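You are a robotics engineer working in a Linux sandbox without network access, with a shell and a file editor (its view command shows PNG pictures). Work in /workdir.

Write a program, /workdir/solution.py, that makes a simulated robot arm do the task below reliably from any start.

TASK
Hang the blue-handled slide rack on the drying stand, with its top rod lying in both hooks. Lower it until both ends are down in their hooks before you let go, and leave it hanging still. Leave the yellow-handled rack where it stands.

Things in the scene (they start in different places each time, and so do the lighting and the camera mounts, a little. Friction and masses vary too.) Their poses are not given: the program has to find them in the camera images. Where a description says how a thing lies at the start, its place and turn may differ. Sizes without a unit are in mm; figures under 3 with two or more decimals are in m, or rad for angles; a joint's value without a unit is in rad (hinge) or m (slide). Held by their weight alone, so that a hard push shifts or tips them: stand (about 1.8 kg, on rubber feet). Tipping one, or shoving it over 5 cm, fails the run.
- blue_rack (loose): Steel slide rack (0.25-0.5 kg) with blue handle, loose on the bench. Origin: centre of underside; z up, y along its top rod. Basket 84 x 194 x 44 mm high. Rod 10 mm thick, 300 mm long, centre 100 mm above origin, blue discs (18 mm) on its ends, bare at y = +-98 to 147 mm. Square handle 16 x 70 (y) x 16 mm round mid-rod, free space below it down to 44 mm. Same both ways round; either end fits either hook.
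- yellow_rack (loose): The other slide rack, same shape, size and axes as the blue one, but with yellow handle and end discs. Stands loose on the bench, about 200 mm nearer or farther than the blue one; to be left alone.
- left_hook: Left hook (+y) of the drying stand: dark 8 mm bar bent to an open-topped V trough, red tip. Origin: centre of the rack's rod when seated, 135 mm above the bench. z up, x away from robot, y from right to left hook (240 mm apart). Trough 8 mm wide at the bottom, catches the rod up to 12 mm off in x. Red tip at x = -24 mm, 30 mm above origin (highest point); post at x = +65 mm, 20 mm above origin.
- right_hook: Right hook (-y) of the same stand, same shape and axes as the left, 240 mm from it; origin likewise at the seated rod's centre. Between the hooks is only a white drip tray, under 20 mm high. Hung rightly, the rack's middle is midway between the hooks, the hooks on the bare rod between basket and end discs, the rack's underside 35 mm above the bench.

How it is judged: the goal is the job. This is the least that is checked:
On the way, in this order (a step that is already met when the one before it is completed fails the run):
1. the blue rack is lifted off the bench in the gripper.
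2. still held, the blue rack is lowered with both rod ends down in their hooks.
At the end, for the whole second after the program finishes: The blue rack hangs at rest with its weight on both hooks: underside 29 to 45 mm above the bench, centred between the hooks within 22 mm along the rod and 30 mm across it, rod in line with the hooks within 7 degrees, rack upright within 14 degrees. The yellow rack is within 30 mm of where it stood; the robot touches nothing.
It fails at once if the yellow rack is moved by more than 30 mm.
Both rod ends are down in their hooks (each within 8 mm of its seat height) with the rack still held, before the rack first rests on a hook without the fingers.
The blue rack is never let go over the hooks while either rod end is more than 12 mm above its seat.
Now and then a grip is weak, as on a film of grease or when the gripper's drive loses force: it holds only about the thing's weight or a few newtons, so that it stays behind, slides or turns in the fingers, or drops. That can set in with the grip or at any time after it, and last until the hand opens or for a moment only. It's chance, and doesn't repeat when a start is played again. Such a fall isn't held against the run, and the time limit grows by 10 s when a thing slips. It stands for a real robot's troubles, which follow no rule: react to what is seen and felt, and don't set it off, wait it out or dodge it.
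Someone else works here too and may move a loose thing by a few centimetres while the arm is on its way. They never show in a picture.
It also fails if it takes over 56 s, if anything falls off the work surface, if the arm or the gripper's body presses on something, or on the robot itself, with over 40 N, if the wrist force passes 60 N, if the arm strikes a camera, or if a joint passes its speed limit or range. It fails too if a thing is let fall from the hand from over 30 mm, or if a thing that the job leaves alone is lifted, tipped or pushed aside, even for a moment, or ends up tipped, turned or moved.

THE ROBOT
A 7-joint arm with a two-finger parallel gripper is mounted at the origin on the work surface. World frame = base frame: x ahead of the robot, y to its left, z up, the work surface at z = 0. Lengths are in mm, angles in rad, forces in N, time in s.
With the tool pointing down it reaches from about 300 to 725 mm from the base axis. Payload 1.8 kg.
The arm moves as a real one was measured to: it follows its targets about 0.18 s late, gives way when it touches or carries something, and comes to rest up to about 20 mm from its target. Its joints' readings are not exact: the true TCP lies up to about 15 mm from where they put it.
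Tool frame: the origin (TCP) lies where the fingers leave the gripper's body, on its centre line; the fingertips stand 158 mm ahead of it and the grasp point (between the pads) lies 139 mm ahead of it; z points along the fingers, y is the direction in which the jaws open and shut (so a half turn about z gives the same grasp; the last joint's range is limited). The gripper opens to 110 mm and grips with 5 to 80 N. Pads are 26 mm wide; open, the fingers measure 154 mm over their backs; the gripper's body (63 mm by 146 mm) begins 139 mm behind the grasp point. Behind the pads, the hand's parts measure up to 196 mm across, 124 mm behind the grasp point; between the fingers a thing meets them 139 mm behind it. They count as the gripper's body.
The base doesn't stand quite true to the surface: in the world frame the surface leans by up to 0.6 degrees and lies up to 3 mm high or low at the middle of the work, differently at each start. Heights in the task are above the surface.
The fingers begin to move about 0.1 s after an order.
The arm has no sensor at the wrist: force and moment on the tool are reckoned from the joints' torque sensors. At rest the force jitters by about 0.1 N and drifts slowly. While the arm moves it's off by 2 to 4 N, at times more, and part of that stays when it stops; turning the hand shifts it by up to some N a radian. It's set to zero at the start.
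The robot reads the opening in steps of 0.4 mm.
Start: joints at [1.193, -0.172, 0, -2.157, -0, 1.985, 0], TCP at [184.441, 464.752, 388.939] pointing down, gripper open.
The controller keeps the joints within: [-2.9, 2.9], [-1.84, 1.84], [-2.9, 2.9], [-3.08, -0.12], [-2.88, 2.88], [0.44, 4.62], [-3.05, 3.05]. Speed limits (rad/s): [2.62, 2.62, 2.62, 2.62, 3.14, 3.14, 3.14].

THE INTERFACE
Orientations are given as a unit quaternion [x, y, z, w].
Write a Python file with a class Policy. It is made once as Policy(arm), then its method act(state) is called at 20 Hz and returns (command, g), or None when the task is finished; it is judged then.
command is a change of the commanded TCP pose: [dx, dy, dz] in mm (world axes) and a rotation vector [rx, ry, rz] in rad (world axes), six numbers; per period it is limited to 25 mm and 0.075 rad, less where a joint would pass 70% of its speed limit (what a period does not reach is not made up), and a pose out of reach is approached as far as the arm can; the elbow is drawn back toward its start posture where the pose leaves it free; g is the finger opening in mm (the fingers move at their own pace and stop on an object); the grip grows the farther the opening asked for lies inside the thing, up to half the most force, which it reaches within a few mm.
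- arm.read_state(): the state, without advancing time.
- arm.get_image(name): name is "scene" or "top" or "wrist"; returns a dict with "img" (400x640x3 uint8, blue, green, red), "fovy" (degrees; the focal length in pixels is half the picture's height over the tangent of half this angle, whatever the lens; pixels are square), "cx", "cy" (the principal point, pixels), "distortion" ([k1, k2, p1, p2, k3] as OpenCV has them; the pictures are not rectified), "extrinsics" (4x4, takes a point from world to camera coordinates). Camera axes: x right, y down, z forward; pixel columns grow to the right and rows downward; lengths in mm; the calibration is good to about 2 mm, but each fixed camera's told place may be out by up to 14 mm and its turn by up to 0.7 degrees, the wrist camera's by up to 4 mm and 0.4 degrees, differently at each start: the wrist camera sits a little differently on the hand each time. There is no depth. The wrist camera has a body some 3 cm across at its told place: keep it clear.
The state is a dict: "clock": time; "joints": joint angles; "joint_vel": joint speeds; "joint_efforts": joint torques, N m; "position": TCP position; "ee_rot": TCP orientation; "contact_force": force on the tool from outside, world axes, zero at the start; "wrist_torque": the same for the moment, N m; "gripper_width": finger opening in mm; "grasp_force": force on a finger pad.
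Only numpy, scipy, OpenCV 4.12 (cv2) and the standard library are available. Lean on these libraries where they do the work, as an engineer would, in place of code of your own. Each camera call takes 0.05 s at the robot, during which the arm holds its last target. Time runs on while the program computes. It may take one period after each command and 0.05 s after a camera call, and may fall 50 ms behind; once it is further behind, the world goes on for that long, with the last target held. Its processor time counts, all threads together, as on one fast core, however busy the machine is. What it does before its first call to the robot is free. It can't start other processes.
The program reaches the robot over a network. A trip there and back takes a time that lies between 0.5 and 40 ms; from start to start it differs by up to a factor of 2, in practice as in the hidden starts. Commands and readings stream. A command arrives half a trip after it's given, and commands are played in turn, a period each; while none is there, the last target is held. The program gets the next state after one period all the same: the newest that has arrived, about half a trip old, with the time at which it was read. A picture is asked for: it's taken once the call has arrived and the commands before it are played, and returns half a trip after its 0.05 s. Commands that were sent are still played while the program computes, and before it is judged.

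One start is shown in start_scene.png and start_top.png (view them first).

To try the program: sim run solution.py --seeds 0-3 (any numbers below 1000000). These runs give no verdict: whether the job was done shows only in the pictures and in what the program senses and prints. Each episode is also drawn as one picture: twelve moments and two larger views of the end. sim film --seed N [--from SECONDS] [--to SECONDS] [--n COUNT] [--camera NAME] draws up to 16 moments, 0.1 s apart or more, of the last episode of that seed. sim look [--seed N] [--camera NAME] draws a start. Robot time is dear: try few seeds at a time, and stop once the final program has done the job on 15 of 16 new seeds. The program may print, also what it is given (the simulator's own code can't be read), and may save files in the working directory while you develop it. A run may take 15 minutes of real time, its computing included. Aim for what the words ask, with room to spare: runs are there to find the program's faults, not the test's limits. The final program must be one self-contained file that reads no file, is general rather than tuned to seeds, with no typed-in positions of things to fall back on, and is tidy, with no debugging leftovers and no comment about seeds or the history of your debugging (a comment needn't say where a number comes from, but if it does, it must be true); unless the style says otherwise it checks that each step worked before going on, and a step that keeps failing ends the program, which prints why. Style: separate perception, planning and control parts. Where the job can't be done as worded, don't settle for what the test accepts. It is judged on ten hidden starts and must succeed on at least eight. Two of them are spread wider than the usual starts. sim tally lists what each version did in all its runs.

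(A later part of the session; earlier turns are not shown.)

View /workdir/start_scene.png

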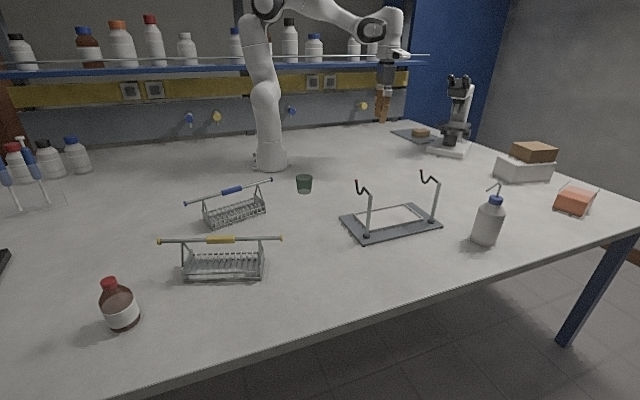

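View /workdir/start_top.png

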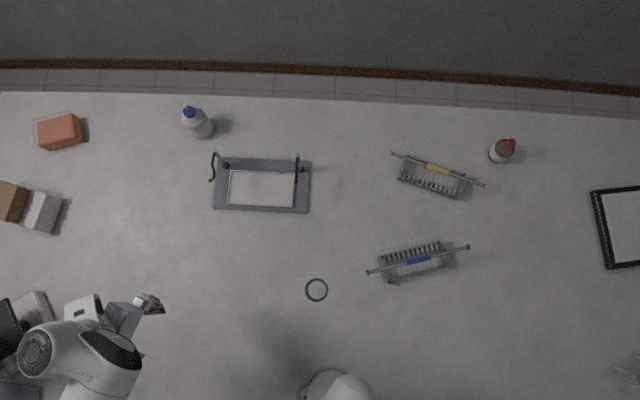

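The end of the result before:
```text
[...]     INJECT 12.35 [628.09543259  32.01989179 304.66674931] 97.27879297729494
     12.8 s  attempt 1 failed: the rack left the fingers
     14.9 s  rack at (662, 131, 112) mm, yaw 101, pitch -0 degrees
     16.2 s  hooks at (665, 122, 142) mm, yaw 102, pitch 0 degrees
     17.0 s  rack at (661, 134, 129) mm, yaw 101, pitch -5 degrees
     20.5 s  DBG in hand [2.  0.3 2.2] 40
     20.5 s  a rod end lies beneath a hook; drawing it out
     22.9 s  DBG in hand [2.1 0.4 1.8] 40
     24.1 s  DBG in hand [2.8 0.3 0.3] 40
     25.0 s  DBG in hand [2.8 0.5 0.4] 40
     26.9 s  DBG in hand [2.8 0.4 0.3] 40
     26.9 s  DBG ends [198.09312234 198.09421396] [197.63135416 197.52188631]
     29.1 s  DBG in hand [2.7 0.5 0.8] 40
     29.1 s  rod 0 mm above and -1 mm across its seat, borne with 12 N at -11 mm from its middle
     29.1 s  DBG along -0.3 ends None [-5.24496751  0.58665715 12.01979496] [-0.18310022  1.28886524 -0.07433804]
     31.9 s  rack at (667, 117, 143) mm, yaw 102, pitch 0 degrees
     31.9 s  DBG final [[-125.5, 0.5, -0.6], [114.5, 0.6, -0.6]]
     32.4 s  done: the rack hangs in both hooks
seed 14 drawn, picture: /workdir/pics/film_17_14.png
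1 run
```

```bash
cd /workdir; sed -i '/DBG/d' solution.py; awk 'length>120{print FILENAME": "FNR}' solution.py; cat solution.py
```

```text
"""Hang the blue slide rack in the two hooks of the drying stand.

The top camera gives a first guess of where things are. The wrist camera then
measures the hooks, the rack, and the rack in the fingers, so that the errors of
its mount and of the joint readings largely cancel. The scene camera gauges the
heights of the rod's ends against the hooks.

Poses are 4x4 matrices in mm. A "rod frame" has its origin at the rod's centre,
x along the rod and z down. The "hand frame" is the tool frame moved forward to
where the rod is held, so a perfect grasp makes the two coincide.
"""
import itertools
from collections import deque

import cv2
import numpy as np
from scipy.optimize import least_squares
from scipy.spatial.transform import Rotation

# The rack and the stand.
ROD_HEIGHT = 100.0
ROD_HALF = 150.0
DISC_RIM_ABOVE = 7.0      # the part of an end disc seen from above, over the rod's axis
HANDLE_HALF = 35.0
HANDLE_EDGE_ABOVE = 6.5   # the visible edge of a handle's end, above the rod's axis
BASKET_HALF = np.array([97.0, 42.0])
SEAT_HEIGHT = 135.0
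HOOK_HALF = 120.0
TIP_AHEAD = 24.0      # middle of a red tip, from the seat toward the robot
TIP_ABOVE = 27.0
POST_BEHIND = 65.0

# The robot.
PERIOD = 0.05
HOLD_DEPTH = 131.0    # TCP to rod: well inside the pads, fingertips clear of the basket
FIRM_GRIP = 24.0      # least pad force of a sound grip, N
OPEN_WIDE = 110.0
OPEN_NARROW = 56.0
TIME_LIMIT = 56.0
SLIP_ALLOWANCE = 10.0


class StepFailed(Exception):
    """A step did not have its effect."""


class BeyondRepair(StepFailed):
    """Trying again would not help."""


class Slipped(StepFailed):
    """The rack has shifted in the fingers, or left them."""


# ------------------------------------------------------------------ geometry

def wrap(angle):
    return (angle + np.pi) % (2 * np.pi) - np.pi


def make_pose(position, yaw, pitch=0.0, roll=0.0):
    """A pose with z pointing down when pitch and roll are zero."""
    pose = np.eye(4)
    pose[:3, :3] = Rotation.from_euler("ZYX", [yaw, pitch, np.pi + roll]).as_matrix()
    pose[:3, 3] = position
    return pose


def pose_vector(pose):
    """The arguments of make_pose, as six numbers."""
    yaw, pitch, roll = Rotation.from_matrix(pose[:3, :3]).as_euler("ZYX")
    return np.r_[pose[:3, 3], yaw, pitch, wrap(roll - np.pi)]


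def yaw_of(pose):
    return np.arctan2(pose[1, 0], pose[0, 0])


def shifted(pose, offset):
    """The pose moved along the world's axes."""
    moved = pose.copy()
    moved[:3, 3] += offset
    return moved


def at_height(pose, z):
    return shifted(pose, [0, 0, z - pose[2, 3]])


def levelled(pose, z):
    """An upright pose with the same place and yaw, at height z."""
    return make_pose([pose[0, 3], pose[1, 3], z], yaw_of(pose))


def describe(pose):
    x, y, z, yaw, pitch, _ = pose_vector(pose)
    return f"({x:.0f}, {y:.0f}, {z:.0f}) mm, yaw {np.degrees(yaw):.0f}, pitch {np.degrees(pitch):.0f} degrees"


def reversed_rod(pose):
    return pose @ np.diag([-1.0, -1.0, 1.0, 1.0])


def transform(pose, points):
    return np.asarray(points, float) @ pose[:3, :3].T + pose[:3, 3]


def along_rod(pose, half):
    """The two points at -half and +half along a rod frame."""
    return transform(pose, [[-half, 0, 0], [half, 0, 0]])


def toward_posts(seat):
    """The stand's x axis, for a stand given by the rod frame of the seated rack."""
    return seat[:3, 1] * np.sign(seat[0, 1])


def stand_to_tips(seat):
    """The two red tips, at -x and +x of the seat."""
    return along_rod(seat, HOOK_HALF) - TIP_AHEAD * toward_posts(seat) + [0, 0, TIP_ABOVE]


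def tips_to_stand(tips):
    """The rod frame of the seated rack, with x toward the left hook."""
    right, left = sorted(tips, key=lambda tip: tip[1])
    yaw = np.arctan2(left[1] - right[1], left[0] - right[0])
    away = np.array([np.sin(yaw), -np.cos(yaw), 0])
    return make_pose((left + right) / 2 + TIP_AHEAD * away - [0, 0, TIP_ABOVE], yaw)


# ---------------------------------------------------------------- perception

class View:
    """One picture, with its camera model and colour scores."""

    def __init__(self, shot):
        image = cv2.GaussianBlur(shot["img"].astype(np.float32), (0, 0), 0.9)
        self.brightness = image.mean(axis=2)
        self.size = np.array(image.shape[1::-1])
        self.focal = self.size[1] / 2 / np.tan(np.radians(shot["fovy"]) / 2)
        self.matrix = np.array([[self.focal, 0, shot["cx"]], [0, self.focal, shot["cy"]], [0, 0, 1]])
        self.distortion = np.asarray(shot["distortion"], float)
        self.extrinsics = np.asarray(shot["extrinsics"], float)
        self.pose = np.linalg.inv(self.extrinsics)
        self.origin = self.pose[:3, 3]
        # The grey bench fills most of every view: balance the white on it.
        pixels = image[::8, ::8].reshape(-1, 3)
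        saturation = np.ptp(pixels, axis=1) / (pixels.max(axis=1) + 1)
        grey = pixels[saturation <= np.percentile(saturation, 70)]
        b, g, r = cv2.split(image * (100 / np.median(grey, axis=0)).astype(np.float32))
        self.blue = b - np.maximum(g, r)
        self.red = r - g - np.abs(g - b)
        self.blue_share = (b - r) / (b + r + 15)   # hardly changed by shadow

    def project(self, points):
        local = transform(self.extrinsics, np.atleast_2d(points))
        zero = np.zeros(3)
        return cv2.projectPoints(local, zero, zero, self.matrix, self.distortion)[0].reshape(-1, 2)

    def rays(self, pixels):
        pixels = np.asarray(pixels, float).reshape(-1, 1, 2)
        flat = cv2.undistortPoints(pixels, self.matrix, self.distortion).reshape(-1, 2)
        return np.c_[flat, np.ones(len(flat))] @ self.extrinsics[:3, :3]

    def on_plane(self, pixels, point, normal):
        rays = self.rays(pixels)
        return self.origin + rays * (np.dot(point - self.origin, normal) / (rays @ normal))[:, None]

    def on_level(self, pixels, z):
        return self.on_plane(pixels, np.array([0, 0, z]), np.array([0, 0, 1.0]))

    def pixels_per_mm(self, point):
        return self.focal / transform(self.extrinsics, point)[2]

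    def spot_near(self, score, pixel, radius, level):
        """Centre of the strongest spot of a score near a pixel, or None."""
        low = np.maximum(np.round(pixel - radius), 0).astype(int)
        high = np.minimum(np.round(pixel + radius) + 1, self.size).astype(int)
        if np.any(high - low < 5):
            return None
        window = score[low[1]:high[1], low[0]:high[0]]
        window = window - np.median(window)
        peak = np.unravel_index(np.argmax(window), window.shape)
        if window[peak] < level:
            return None
        weight = window - 0.5 * window[peak]
        labels = cv2.connectedComponents((weight > 0).astype(np.uint8))[1]
        rows, columns = np.nonzero(labels == labels[peak])
        spot = np.c_[columns, rows]
        if np.any(spot == 0) or np.any(spot == high - low - 1):
            return None
        return low + np.average(spot, axis=0, weights=weight[rows, columns])


def blobs(mask, least_area):
    """The pixels (column, row) of each connected region of a mask."""
    count, labels, stats, _ = cv2.connectedComponentsWithStats(mask.astype(np.uint8))
    for label in range(1, count):
        x, y, width, height, area = stats[label]
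        if area >= least_area:
            yield np.argwhere(labels[y:y + height, x:x + width] == label)[:, ::-1] + [x, y]


def within_work_area(point):
    return point[0] > 150 and 250 < np.hypot(point[0], point[1]) < 860


def find_stand(view, level):
    """The stand, from the best pair of small red spots a hook spacing apart."""
    height = SEAT_HEIGHT + TIP_ABOVE
    spots = []
    for pixels in blobs(view.red > level, 3):
        weights = view.red[pixels[:, 1], pixels[:, 0]] - level
        centre = np.average(pixels, axis=0, weights=weights)
        point = view.on_level(centre, height)[0]
        diameter = 2 * np.sqrt(len(pixels) / np.pi) / view.pixels_per_mm(point)
        if within_work_area(point) and 4 < diameter < 28:
            spots.append((point, weights.max() + level))
    best, best_merit = None, 0.0
    for (a, strength_a), (b, strength_b) in itertools.combinations(spots, 2):
        span = np.linalg.norm(a - b)
        merit = min(strength_a, strength_b) * (1 - ((span - 2 * HOOK_HALF) / 22) ** 2)
        if merit > best_merit and abs(a[1] - b[1]) > 0.5 * span:
            best, best_merit = np.array([a, b]), merit
    return best


def measure_stand(view):
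    """The stand from close by, where the spacing of the tips also gives their distance."""
    tips = find_stand(view, 18)
    if tips is None:
        return None
    scale = 2 * HOOK_HALF / np.linalg.norm(tips[0] - tips[1])
    return tips_to_stand(view.origin + scale * (tips - view.origin))


def find_handle(view, mask, height):
    """The blob most like a handle at about this height: its rod frame and its pixels."""
    best, best_misfit = None, 1.0
    for pixels in blobs(mask, 40):
        points = view.on_level(pixels[::1 + len(pixels) // 400], height)
        centre = points.mean(axis=0)
        variances, axes = np.linalg.eigh(np.cov(points[:, :2].T))
        width, length = np.sqrt(12 * np.abs(variances))
        misfit = np.hypot((length - 74) / 35, (width - 19) / 20)
        if within_work_area(centre) and length > 2 * width and misfit < best_misfit:
            best = make_pose(centre, np.arctan2(axes[1, 1], axes[0, 1])), pixels
            best_misfit = misfit
    return best


def find_rack(view):
    """The blue rack from far above, taken to be standing."""
    for level in (16, 11, 22):
        handle = find_handle(view, view.blue > level, ROD_HEIGHT)
        if handle is not None:
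            return handle[0]
    return None


def extent(profile, steps, level):
    """Where a profile first rises above a level and where it last falls below it, or None."""
    inside = np.flatnonzero(profile > level)
    if len(inside) == 0 or inside[0] == 0 or inside[-1] == len(profile) - 1:
        return None
    first, last = [inside[0] - 1, inside[0]], [inside[-1] + 1, inside[-1]]
    return np.array([np.interp(level, profile[pair], steps[pair]) for pair in (first, last)])


def handle_ends(view, pixels):
    """The pixels at the middle of the handle's two end edges, or None."""
    centre = pixels.mean(axis=0)
    variances, axes = np.linalg.eigh(np.cov(pixels.T))
    (half_width, half_length), (across, along) = np.sqrt(3 * variances), axes.T
    lengthwise = np.arange(-1.25 * half_length - 4, 1.25 * half_length + 4, 0.5)
    crosswise = np.arange(-half_width - 8, half_width + 8, 0.5)
    grid = centre + lengthwise[:, None, None] * along + crosswise[None, :, None] * across
    patch = cv2.remap(view.blue_share, grid.astype(np.float32), None, cv2.INTER_LINEAR)
    level = 0.42 * np.median(view.blue_share[pixels[:, 1], pixels[:, 0]])
    ends = extent(patch[:, np.abs(crosswise) < 0.3 * half_width].mean(axis=1), lengthwise, level)
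    if ends is None:
        return None
    # The sides are read near the ends, where the fingers do not cover them.
    stations = ends + np.array([0.15, -0.15]) * (ends[1] - ends[0])
    sides = [extent(patch[np.abs(lengthwise - station) < 0.18 * half_length].mean(axis=0), crosswise, 1.5 * level)
             for station in stations]
    if any(side is None for side in sides):
        return None
    middles = np.polyval(np.polyfit(stations, np.mean(sides, axis=1), 1), ends)
    found = centre + np.outer(ends, along) + np.outer(middles, across)
    return found if np.all((found > 3) & (found < view.size - 4)) else None


def fit_rod(view, landmarks, pixels, expected, height_spread, pitch_spread):
    """The rod frame that puts the landmarks on their pixels, near the expected height and pitch."""
    prior = pose_vector(expected)

    def residuals(x):
        misses = view.project(transform(make_pose(x[:3], x[3], x[4], prior[5]), landmarks)) - pixels
        return np.r_[misses.ravel(), (x[2] - prior[2]) / height_spread, (x[4] - prior[4]) / pitch_spread]

    x = least_squares(residuals, prior[:5], method="lm", x_scale=[1, 1, 1, .01, .01], xtol=1e-4).x
    return make_pose(x[:3], x[3], x[4], prior[5])


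def measure_rack(view, expected, height_spread, use_discs=False):
    """The blue rack's rod frame from the wrist camera, or None.

    The ends of the handle are fitted, and the discs if asked for and in view. Without
    both discs the pitch cannot be seen and stays as expected.
    """
    mask = cv2.morphologyEx((view.blue_share > 0.13).astype(np.uint8), cv2.MORPH_OPEN, np.ones((7, 7)))
    handle = find_handle(view, mask, expected[2, 3] + HANDLE_EDGE_ABOVE)
    ends = None if handle is None else handle_ends(view, handle[1])
    if ends is None:
        return None
    points = view.on_level(ends, expected[2, 3] + HANDLE_EDGE_ABOVE)
    if (points[1] - points[0]) @ expected[:3, 0] < 0:
        ends, points = ends[::-1], points[::-1]
    direction = points[1] - points[0]
    start = make_pose(points.mean(axis=0) - [0, 0, HANDLE_EDGE_ABOVE],
                      np.arctan2(direction[1], direction[0]), *pose_vector(expected)[4:])
    landmarks = [[side * HANDLE_HALF, 0, -HANDLE_EDGE_ABOVE] for side in (-1, 1)]
    pixels = list(ends)
    pose = fit_rod(view, landmarks, pixels, start, height_spread, 0.001)
    if use_discs:
        for side, end in zip((-1, 1), along_rod(pose, ROD_HALF)):
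            spot = view.spot_near(view.blue, view.project(end)[0], 45 * view.pixels_per_mm(end), 12)
            if spot is not None:
                landmarks.append([side * ROD_HALF, 0, -DISC_RIM_ABOVE])
                pixels.append(spot)
        pose = fit_rod(view, landmarks, pixels, start, height_spread, 0.3 if len(pixels) == 4 else 0.001)
        if abs(pose[2, 0]) < 0.07:    # level, as far as one picture can tell
            pose = fit_rod(view, landmarks, pixels, make_pose(pose[:3, 3], yaw_of(pose)), height_spread, 0.0001)
    return pose


def squared(in_hand):
    """A rod frame in the hand frame, turned flat to the pads about the handle's well-seen end."""
    pose = np.eye(4)
    pose[:3, :3] = Rotation.from_euler("y", -np.arcsin(in_hand[2, 0])).as_matrix()
    pose[:3, 3] = in_hand[:3, 3]
    pose[1, 3] = along_rod(in_hand, HANDLE_HALF)[1, 1]
    return pose


def tip_displacement(view, seat):
    """How far the tip on the wrist camera's side lies from where it should, or None."""
    tip = stand_to_tips(seat)[1]
    spot = view.spot_near(view.red, view.project(tip)[0], 40 * view.pixels_per_mm(tip), 25)
    return None if spot is None else view.on_level(spot, tip[2])[0] - tip


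def stirring(first, second, rod):
    """Whether the basket under a rod differs between two pictures from one place."""
    corners = transform(rod, [[x, y, 70] for x in (-BASKET_HALF[0], BASKET_HALF[0])
                              for y in (-BASKET_HALF[1], BASKET_HALF[1])])
    region = np.zeros(first.brightness.shape, np.uint8)
    cv2.fillConvexPoly(region, cv2.convexHull(first.project(corners).astype(np.int32)), 1)
< truncated lines 360-593 >
...     return distance
            yield from self.step(self.reference)

    def go(self, goal, tolerance, speed=260.0):
        yield from self.move(goal, speed)
        if (yield from self.settle(tolerance)) > tolerance + 8:
            raise StepFailed("the hand did not get to its goal")

    def lower_onto(self, height, press):
        """Lower the hand to a height and on, compliantly, until the upward force has risen by press.

        Returns the change in force and in moment.
        """
        free = self.wrench
        while self.wrench[2] - free[2] < press:
            clearance = self.reference[2] - height
            if clearance < -32 or self.hand[2, 3] < height - 9:
                break
            speed = 55.0 if clearance > 22 else 35.0
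            yield from self.step(self.reference - [0, 0, speed * PERIOD, 0, 0, 0], correct=clearance > 2)
        yield from self.wait(0.35)
        return np.split(self.wrench - free, 2)

    def close(self):
        """Close the fingers; returns whether they hold something as thick as the handle."""
        self.opening = 0.0
        yield from self.wait(0.55)
        self.holding = self.fingers_on_handle
        return self.holding

    def open(self):
        self.holding = False
        self.opening = OPEN_NARROW
        yield from self.wait(0.45)
        if self.state["gripper_width"] < OPEN_NARROW - 15:
            raise StepFailed("the fingers did not open")


# ---------------------------------------------------------------------- task

class Policy:
    ATTEMPTS = 5
    SLIP = 5.0       # shift in the fingers that counts as a slip, mm

    def __init__(self, arm):
        self.arm = arm
        self.servo = None
        self.gauge = HeightGauge()
        self.park = None       # hand pose that leaves the top camera's view free
        self.mount = None      # the wrist camera in the hand frame
        self.seat = None       # rod frame of the rack when hung
        self.surveyed = False  # whether the wrist camera's measurement of the seat still holds
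        self.rack = None       # rod frame of the rack where it was last seen at rest
        self.close_by = False  # whether that was a close look, with the hand still over it
        self.in_hand = None    # rod frame of the held rack in the hand frame
        self.steps = self.run()

    def act(self, state):
        if self.servo is None:
            self.servo = Servo(state)
        self.servo.update(state)
        try:
            return next(self.steps), self.servo.opening
        except StopIteration:
            return None

    def say(self, text):
        print(f"{self.servo.clock:5.1f} s  {text}")

    def look(self, camera):
        view = View(self.arm.get_image(camera))
        self.servo.state = self.arm.read_state()
        return view

    def run(self):
        self.park = levelled(self.servo.hand, LOOK_HEIGHT)
        self.mount = np.linalg.inv(self.servo.hand) @ self.look("wrist").pose
        deadline = TIME_LIMIT
        for attempt in range(self.ATTEMPTS):
            try:
                if attempt > 0:
                    yield from self.recover()
                if self.rack is None:
                    yield from self.find_things()
                if not self.surveyed:
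                    yield from self.survey_stand()
                yield from self.pick_up()
                yield from self.carry()
                yield from self.lower_into_hooks()
                yield from self.let_go()
                self.say("done: the rack hangs in both hooks")
                return
            except StepFailed as failure:
                self.say(f"attempt {attempt + 1} failed: {failure}")
                if isinstance(failure, Slipped):
                    deadline += SLIP_ALLOWANCE
                if isinstance(failure, BeyondRepair) or self.servo.clock > deadline - 10:
                    break
        self.say("giving up: the rack is not hung")
        if self.servo.holding:
            try:
                yield from self.put_back()
            except StepFailed as failure:
                self.say(f"could not set the rack down: {failure}")

    def find_things(self):
        """First guesses from the fixed cameras."""
        if np.linalg.norm(self.servo.hand[:2, 3] - self.park[:2, 3]) > 50:
            yield from self.servo.go(self.park, 20)
        for level in (5.0, 4.0, 3.0):
            view = self.look("top")
            tips, rack = find_stand(view, level), find_rack(view)
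            if tips is None:
                tips = find_stand(self.look("scene"), level)
            if tips is not None and rack is not None:
                self.rack, self.surveyed = rack, False
                self.seat = choose_seat(tips_to_stand(tips), rack, self.servo.hand)
                return
        raise StepFailed("the fixed cameras do not show the stand and the blue rack")

    def survey_stand(self):
        """Measure the hooks with the hand turned as it will be for hanging the rack."""
        for higher in (0, 40, 80):
            yield from self.servo.go(look_pose(self.seat, 20, higher), 10)
            seat = measure_stand(self.look("wrist"))
            if seat is not None:
                self.seat = seat if seat[:3, 0] @ self.seat[:3, 0] > 0 else reversed_rod(seat)
                self.surveyed = True
                self.gauge.register(self.look("scene"), self.seat)
                self.say(f"hooks at {describe(self.seat)}")
                return
        self.rack = None
        raise StepFailed("the wrist camera does not show both hooks")

    def view_rack(self, higher=0.0):
        """Measure the whole rack from above where it is expected."""
        self.servo.opening = OPEN_WIDE
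        yield from self.servo.go(look_pose(self.rack, 35, higher), 14)
        self.rack = measure_rack(self.look("wrist"), self.rack, 30, use_discs=True)
        if self.rack is None:
            raise StepFailed("the wrist camera does not show the blue rack")
        self.say(f"rack at {describe(self.rack)}")

    def track_rack(self):
        """Follow the handle from close by; returns how far it is from where it was expected."""
        rack = measure_rack(self.look("wrist"), self.rack, 2)
        if rack is None:
            raise StepFailed("the handle is not below the fingers")
        expected, self.rack = self.rack, rack
        return np.linalg.norm(along_rod(rack, HANDLE_HALF) - along_rod(expected, HANDLE_HALF), axis=1).max()

    def see_held_rack(self, view=None):
        """Measure the rack in the fingers; returns how far it has shifted there."""
        view = view or self.look("wrist")
        hand = view.pose @ np.linalg.inv(self.mount)
        rack = measure_rack(view, hand @ self.in_hand, 20)
        if rack is None:
            self.say("the handle is felt but not seen in the fingers")
            return 0.0
        before, self.in_hand = self.in_hand, squared(np.linalg.inv(hand) @ rack)
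        return np.linalg.norm(self.in_hand[:3, 3] - before[:3, 3])

    def check_grip(self):
        if self.see_held_rack() > self.SLIP:
            raise Slipped("the rack slides in the fingers")
        if not self.servo.grip_is_firm:
            raise Slipped("the grip has lost its force")

    def hand_for(self, rod, above=0.0):
        """The hand pose that holds the rack some height above a rod frame."""
        return shifted(rod, [0, 0, above]) @ np.linalg.inv(self.in_hand)

    def pick_up(self):
        servo = self.servo
        if not self.close_by:
            self.rack = choose_grasp(self.rack, self.seat)
            yield from self.view_rack()
        self.close_by = False
        if self.rack[2, 3] < 0.7 * ROD_HEIGHT:
            raise BeyondRepair("the rack has toppled, and there is no move for righting it")
        if abs(twist(self.rack)) > TWIST_LIMIT + 0.3:
            raise StepFailed("the rack has turned beyond the wrist's range")
        servo.opening = OPEN_NARROW
        for _ in range(4):
            yield from servo.go(shifted(self.rack, -HOVER_ABOVE * self.rack[:3, 2]), 7)
            if self.track_rack() > 10:
                continue
            yield from servo.go(self.rack, 3, speed=100)
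            if self.track_rack() < 6:
                break
            yield from servo.move(shifted(servo.target, [0, 0, HOVER_ABOVE]))
        else:
            raise StepFailed("the rack does not stay where it is seen")
        self.in_hand = squared(np.linalg.inv(servo.hand) @ self.rack)
        if not (yield from servo.close()):
            raise StepFailed("the fingers closed on nothing")
        self.see_held_rack()
        if np.abs(self.in_hand[:3, 3]).max() > 13:
            raise StepFailed("the handle is not in the middle of the pads")
        if not servo.grip_is_firm:
            raise Slipped("the grip has no force")
        clear = way_out(self.rack, self.seat)
        if clear is not None:
            self.say("a rod end lies beneath a hook; drawing it out")
            yield from servo.go(self.hand_for(self.rack, 5), 5)
            yield from servo.go(self.hand_for(clear, 8), 6, speed=30)
            self.rack = clear
        yield from servo.go(shifted(servo.target, [0, 0, 24]), 9)
        self.check_grip()

    def carry(self):
        servo = self.servo
        over = reachable(self.hand_for(self.seat, CARRY_ABOVE))
        yield from servo.move(reachable(levelled(servo.target, over[2, 3])))
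        self.check_grip()
        yield from servo.go(over, 7)
        view = self.look("wrist")
        if self.see_held_rack(view) > self.SLIP:
            # The hooks are now the nearest place to set it down.
            self.say("the rack slid in the fingers on the way; allowing for it")
            yield from servo.go(reachable(self.hand_for(self.seat, CARRY_ABOVE)), 7)
        displacement = tip_displacement(view, self.seat)
        if displacement is not None and np.linalg.norm(displacement) > 8:
            self.surveyed = False
            raise StepFailed("the hooks are not where they were measured")

    def lower_into_hooks(self):
        servo = self.servo
        for _ in range(3):
            yield from servo.go(self.hand_for(self.seat, ALIGN_ABOVE), 4, speed=90)
            slid = self.see_held_rack() > self.SLIP
            if self.correct_pitch() or slid:
                yield from servo.go(self.hand_for(self.seat, ALIGN_ABOVE), 4, speed=90)
            force, moment = yield from servo.lower_onto(self.hand_for(self.seat)[2, 3], press=8)
            fault = self.seating_fault(force, moment)
            if fault is None:
                return
            self.say(f"not seated: {fault}")
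            yield from servo.give_way()
        self.surveyed = False
        raise StepFailed("the rod does not go down into both hooks")

    def correct_pitch(self):
        """Allow for a rack that has turned in the fingers; returns whether it has."""
        rod = self.servo.hand @ self.in_hand
        heights = self.gauge.end_heights(self.look("scene"), rod, 12)
        if heights is None:
            return False
        turn = np.arcsin((heights[1] - heights[0]) / (2 * ROD_HALF)) - np.arcsin(rod[2, 0])
        if abs(turn) < 0.06:
            return False
        self.say(f"the rack has turned {np.degrees(turn):.0f} degrees in the fingers; allowing for it")
        self.in_hand[:3, :3] = self.in_hand[:3, :3] @ Rotation.from_euler("y", turn).as_matrix()
        return True

    def seating_fault(self, force, moment):
        """What speaks against both ends being down in their hooks, or None."""
        depth = self.in_hand[2, 3]
        self.see_held_rack()
        pushed_up = depth - self.in_hand[2, 3] > 3
        rod = self.servo.hand @ self.in_hand
        along, across, below = transform(np.linalg.inv(self.seat), rod[:3, 3])
        heights = self.gauge.end_heights(self.look("scene"), rod, 8)
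        centre = support_centre(rod, force, moment)
        self.say(f"rod {-below:.0f} mm above and {across:.0f} mm across its seat, "
                 f"borne with {force[2]:.0f} N at {centre:.0f} mm from its middle")
        if force[2] < 4 and not pushed_up:
            return "the hooks are not felt"
        if abs(below) > 8 or abs(across) > 7 or abs(along) > 16:
            return "the rod is off its seat"
        if force[2] > 7 and abs(centre) > 0.8 * HOOK_HALF:
            return "only one hook bears the rod"
        if heights is not None and abs(heights[1] - heights[0]) > 14:
            return "one end is seen higher than the other"
        return None

    def let_go(self):
        """Open the hand, draw it away, and check that the rack hangs still in the hooks."""
        servo = self.servo
        yield from servo.open()
        self.rack = self.seat
        yield from servo.move(shifted(servo.target, [0, 0, 90]))
        yield from self.view_rack(higher=25)
        ends = transform(np.linalg.inv(self.seat), along_rod(self.rack, HOOK_HALF))
        if np.abs(ends[:, 1]).max() > 10 or np.abs(ends[:, 2]).max() > 14 or abs(ends[:, 0].mean()) > 22:
            self.surveyed = False
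            raise StepFailed("the rack does not hang in both hooks")
        for _ in range(8):
            yield from servo.wait(0.2)
            first = self.look("wrist")
            yield from servo.wait(0.15)
            if not stirring(first, self.look("wrist"), self.rack):
                return
        self.say("the rack may still be swinging")

    def recover(self):
        """Get to an empty hand, and to a place from which to look for the rack again."""
        servo = self.servo
        if servo.holding:
            yield from self.put_back()
            return
        fell, place = servo.opening == 0, servo.hand
        yield from servo.open()
        yield from servo.move(reachable(levelled(servo.target, LOOK_HEIGHT)))
        if fell:
            self.rack = levelled(place, ROD_HEIGHT)
            yield from self.view_rack()
            if np.linalg.norm(place[:2, 3] - self.seat[:2, 3]) < 330:    # it may have struck the stand
                self.surveyed = False
                self.seat = choose_seat(self.seat, self.rack, servo.hand)

    def put_back(self):
        """Set the held rack down where it was picked up."""
        servo = self.servo
        if np.linalg.norm(servo.hand[:2, 3] - self.rack[:2, 3]) > 50:
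            height = self.hand_for(self.seat, CARRY_ABOVE)[2, 3]
            yield from servo.move(reachable(at_height(servo.target, height)))
            yield from servo.move(reachable(levelled(self.rack, height)))
        if servo.target[2, 3] > self.hand_for(self.rack, 40)[2, 3]:
            yield from servo.move(self.hand_for(self.rack, 30))
        yield from servo.lower_onto(self.hand_for(self.rack)[2, 3], press=6)
        yield from servo.open()
        self.close_by = self.surveyed
        yield from servo.move(at_height(servo.target, self.rack[2, 3] + HOVER_ABOVE if self.close_by else LOOK_HEIGHT))
```

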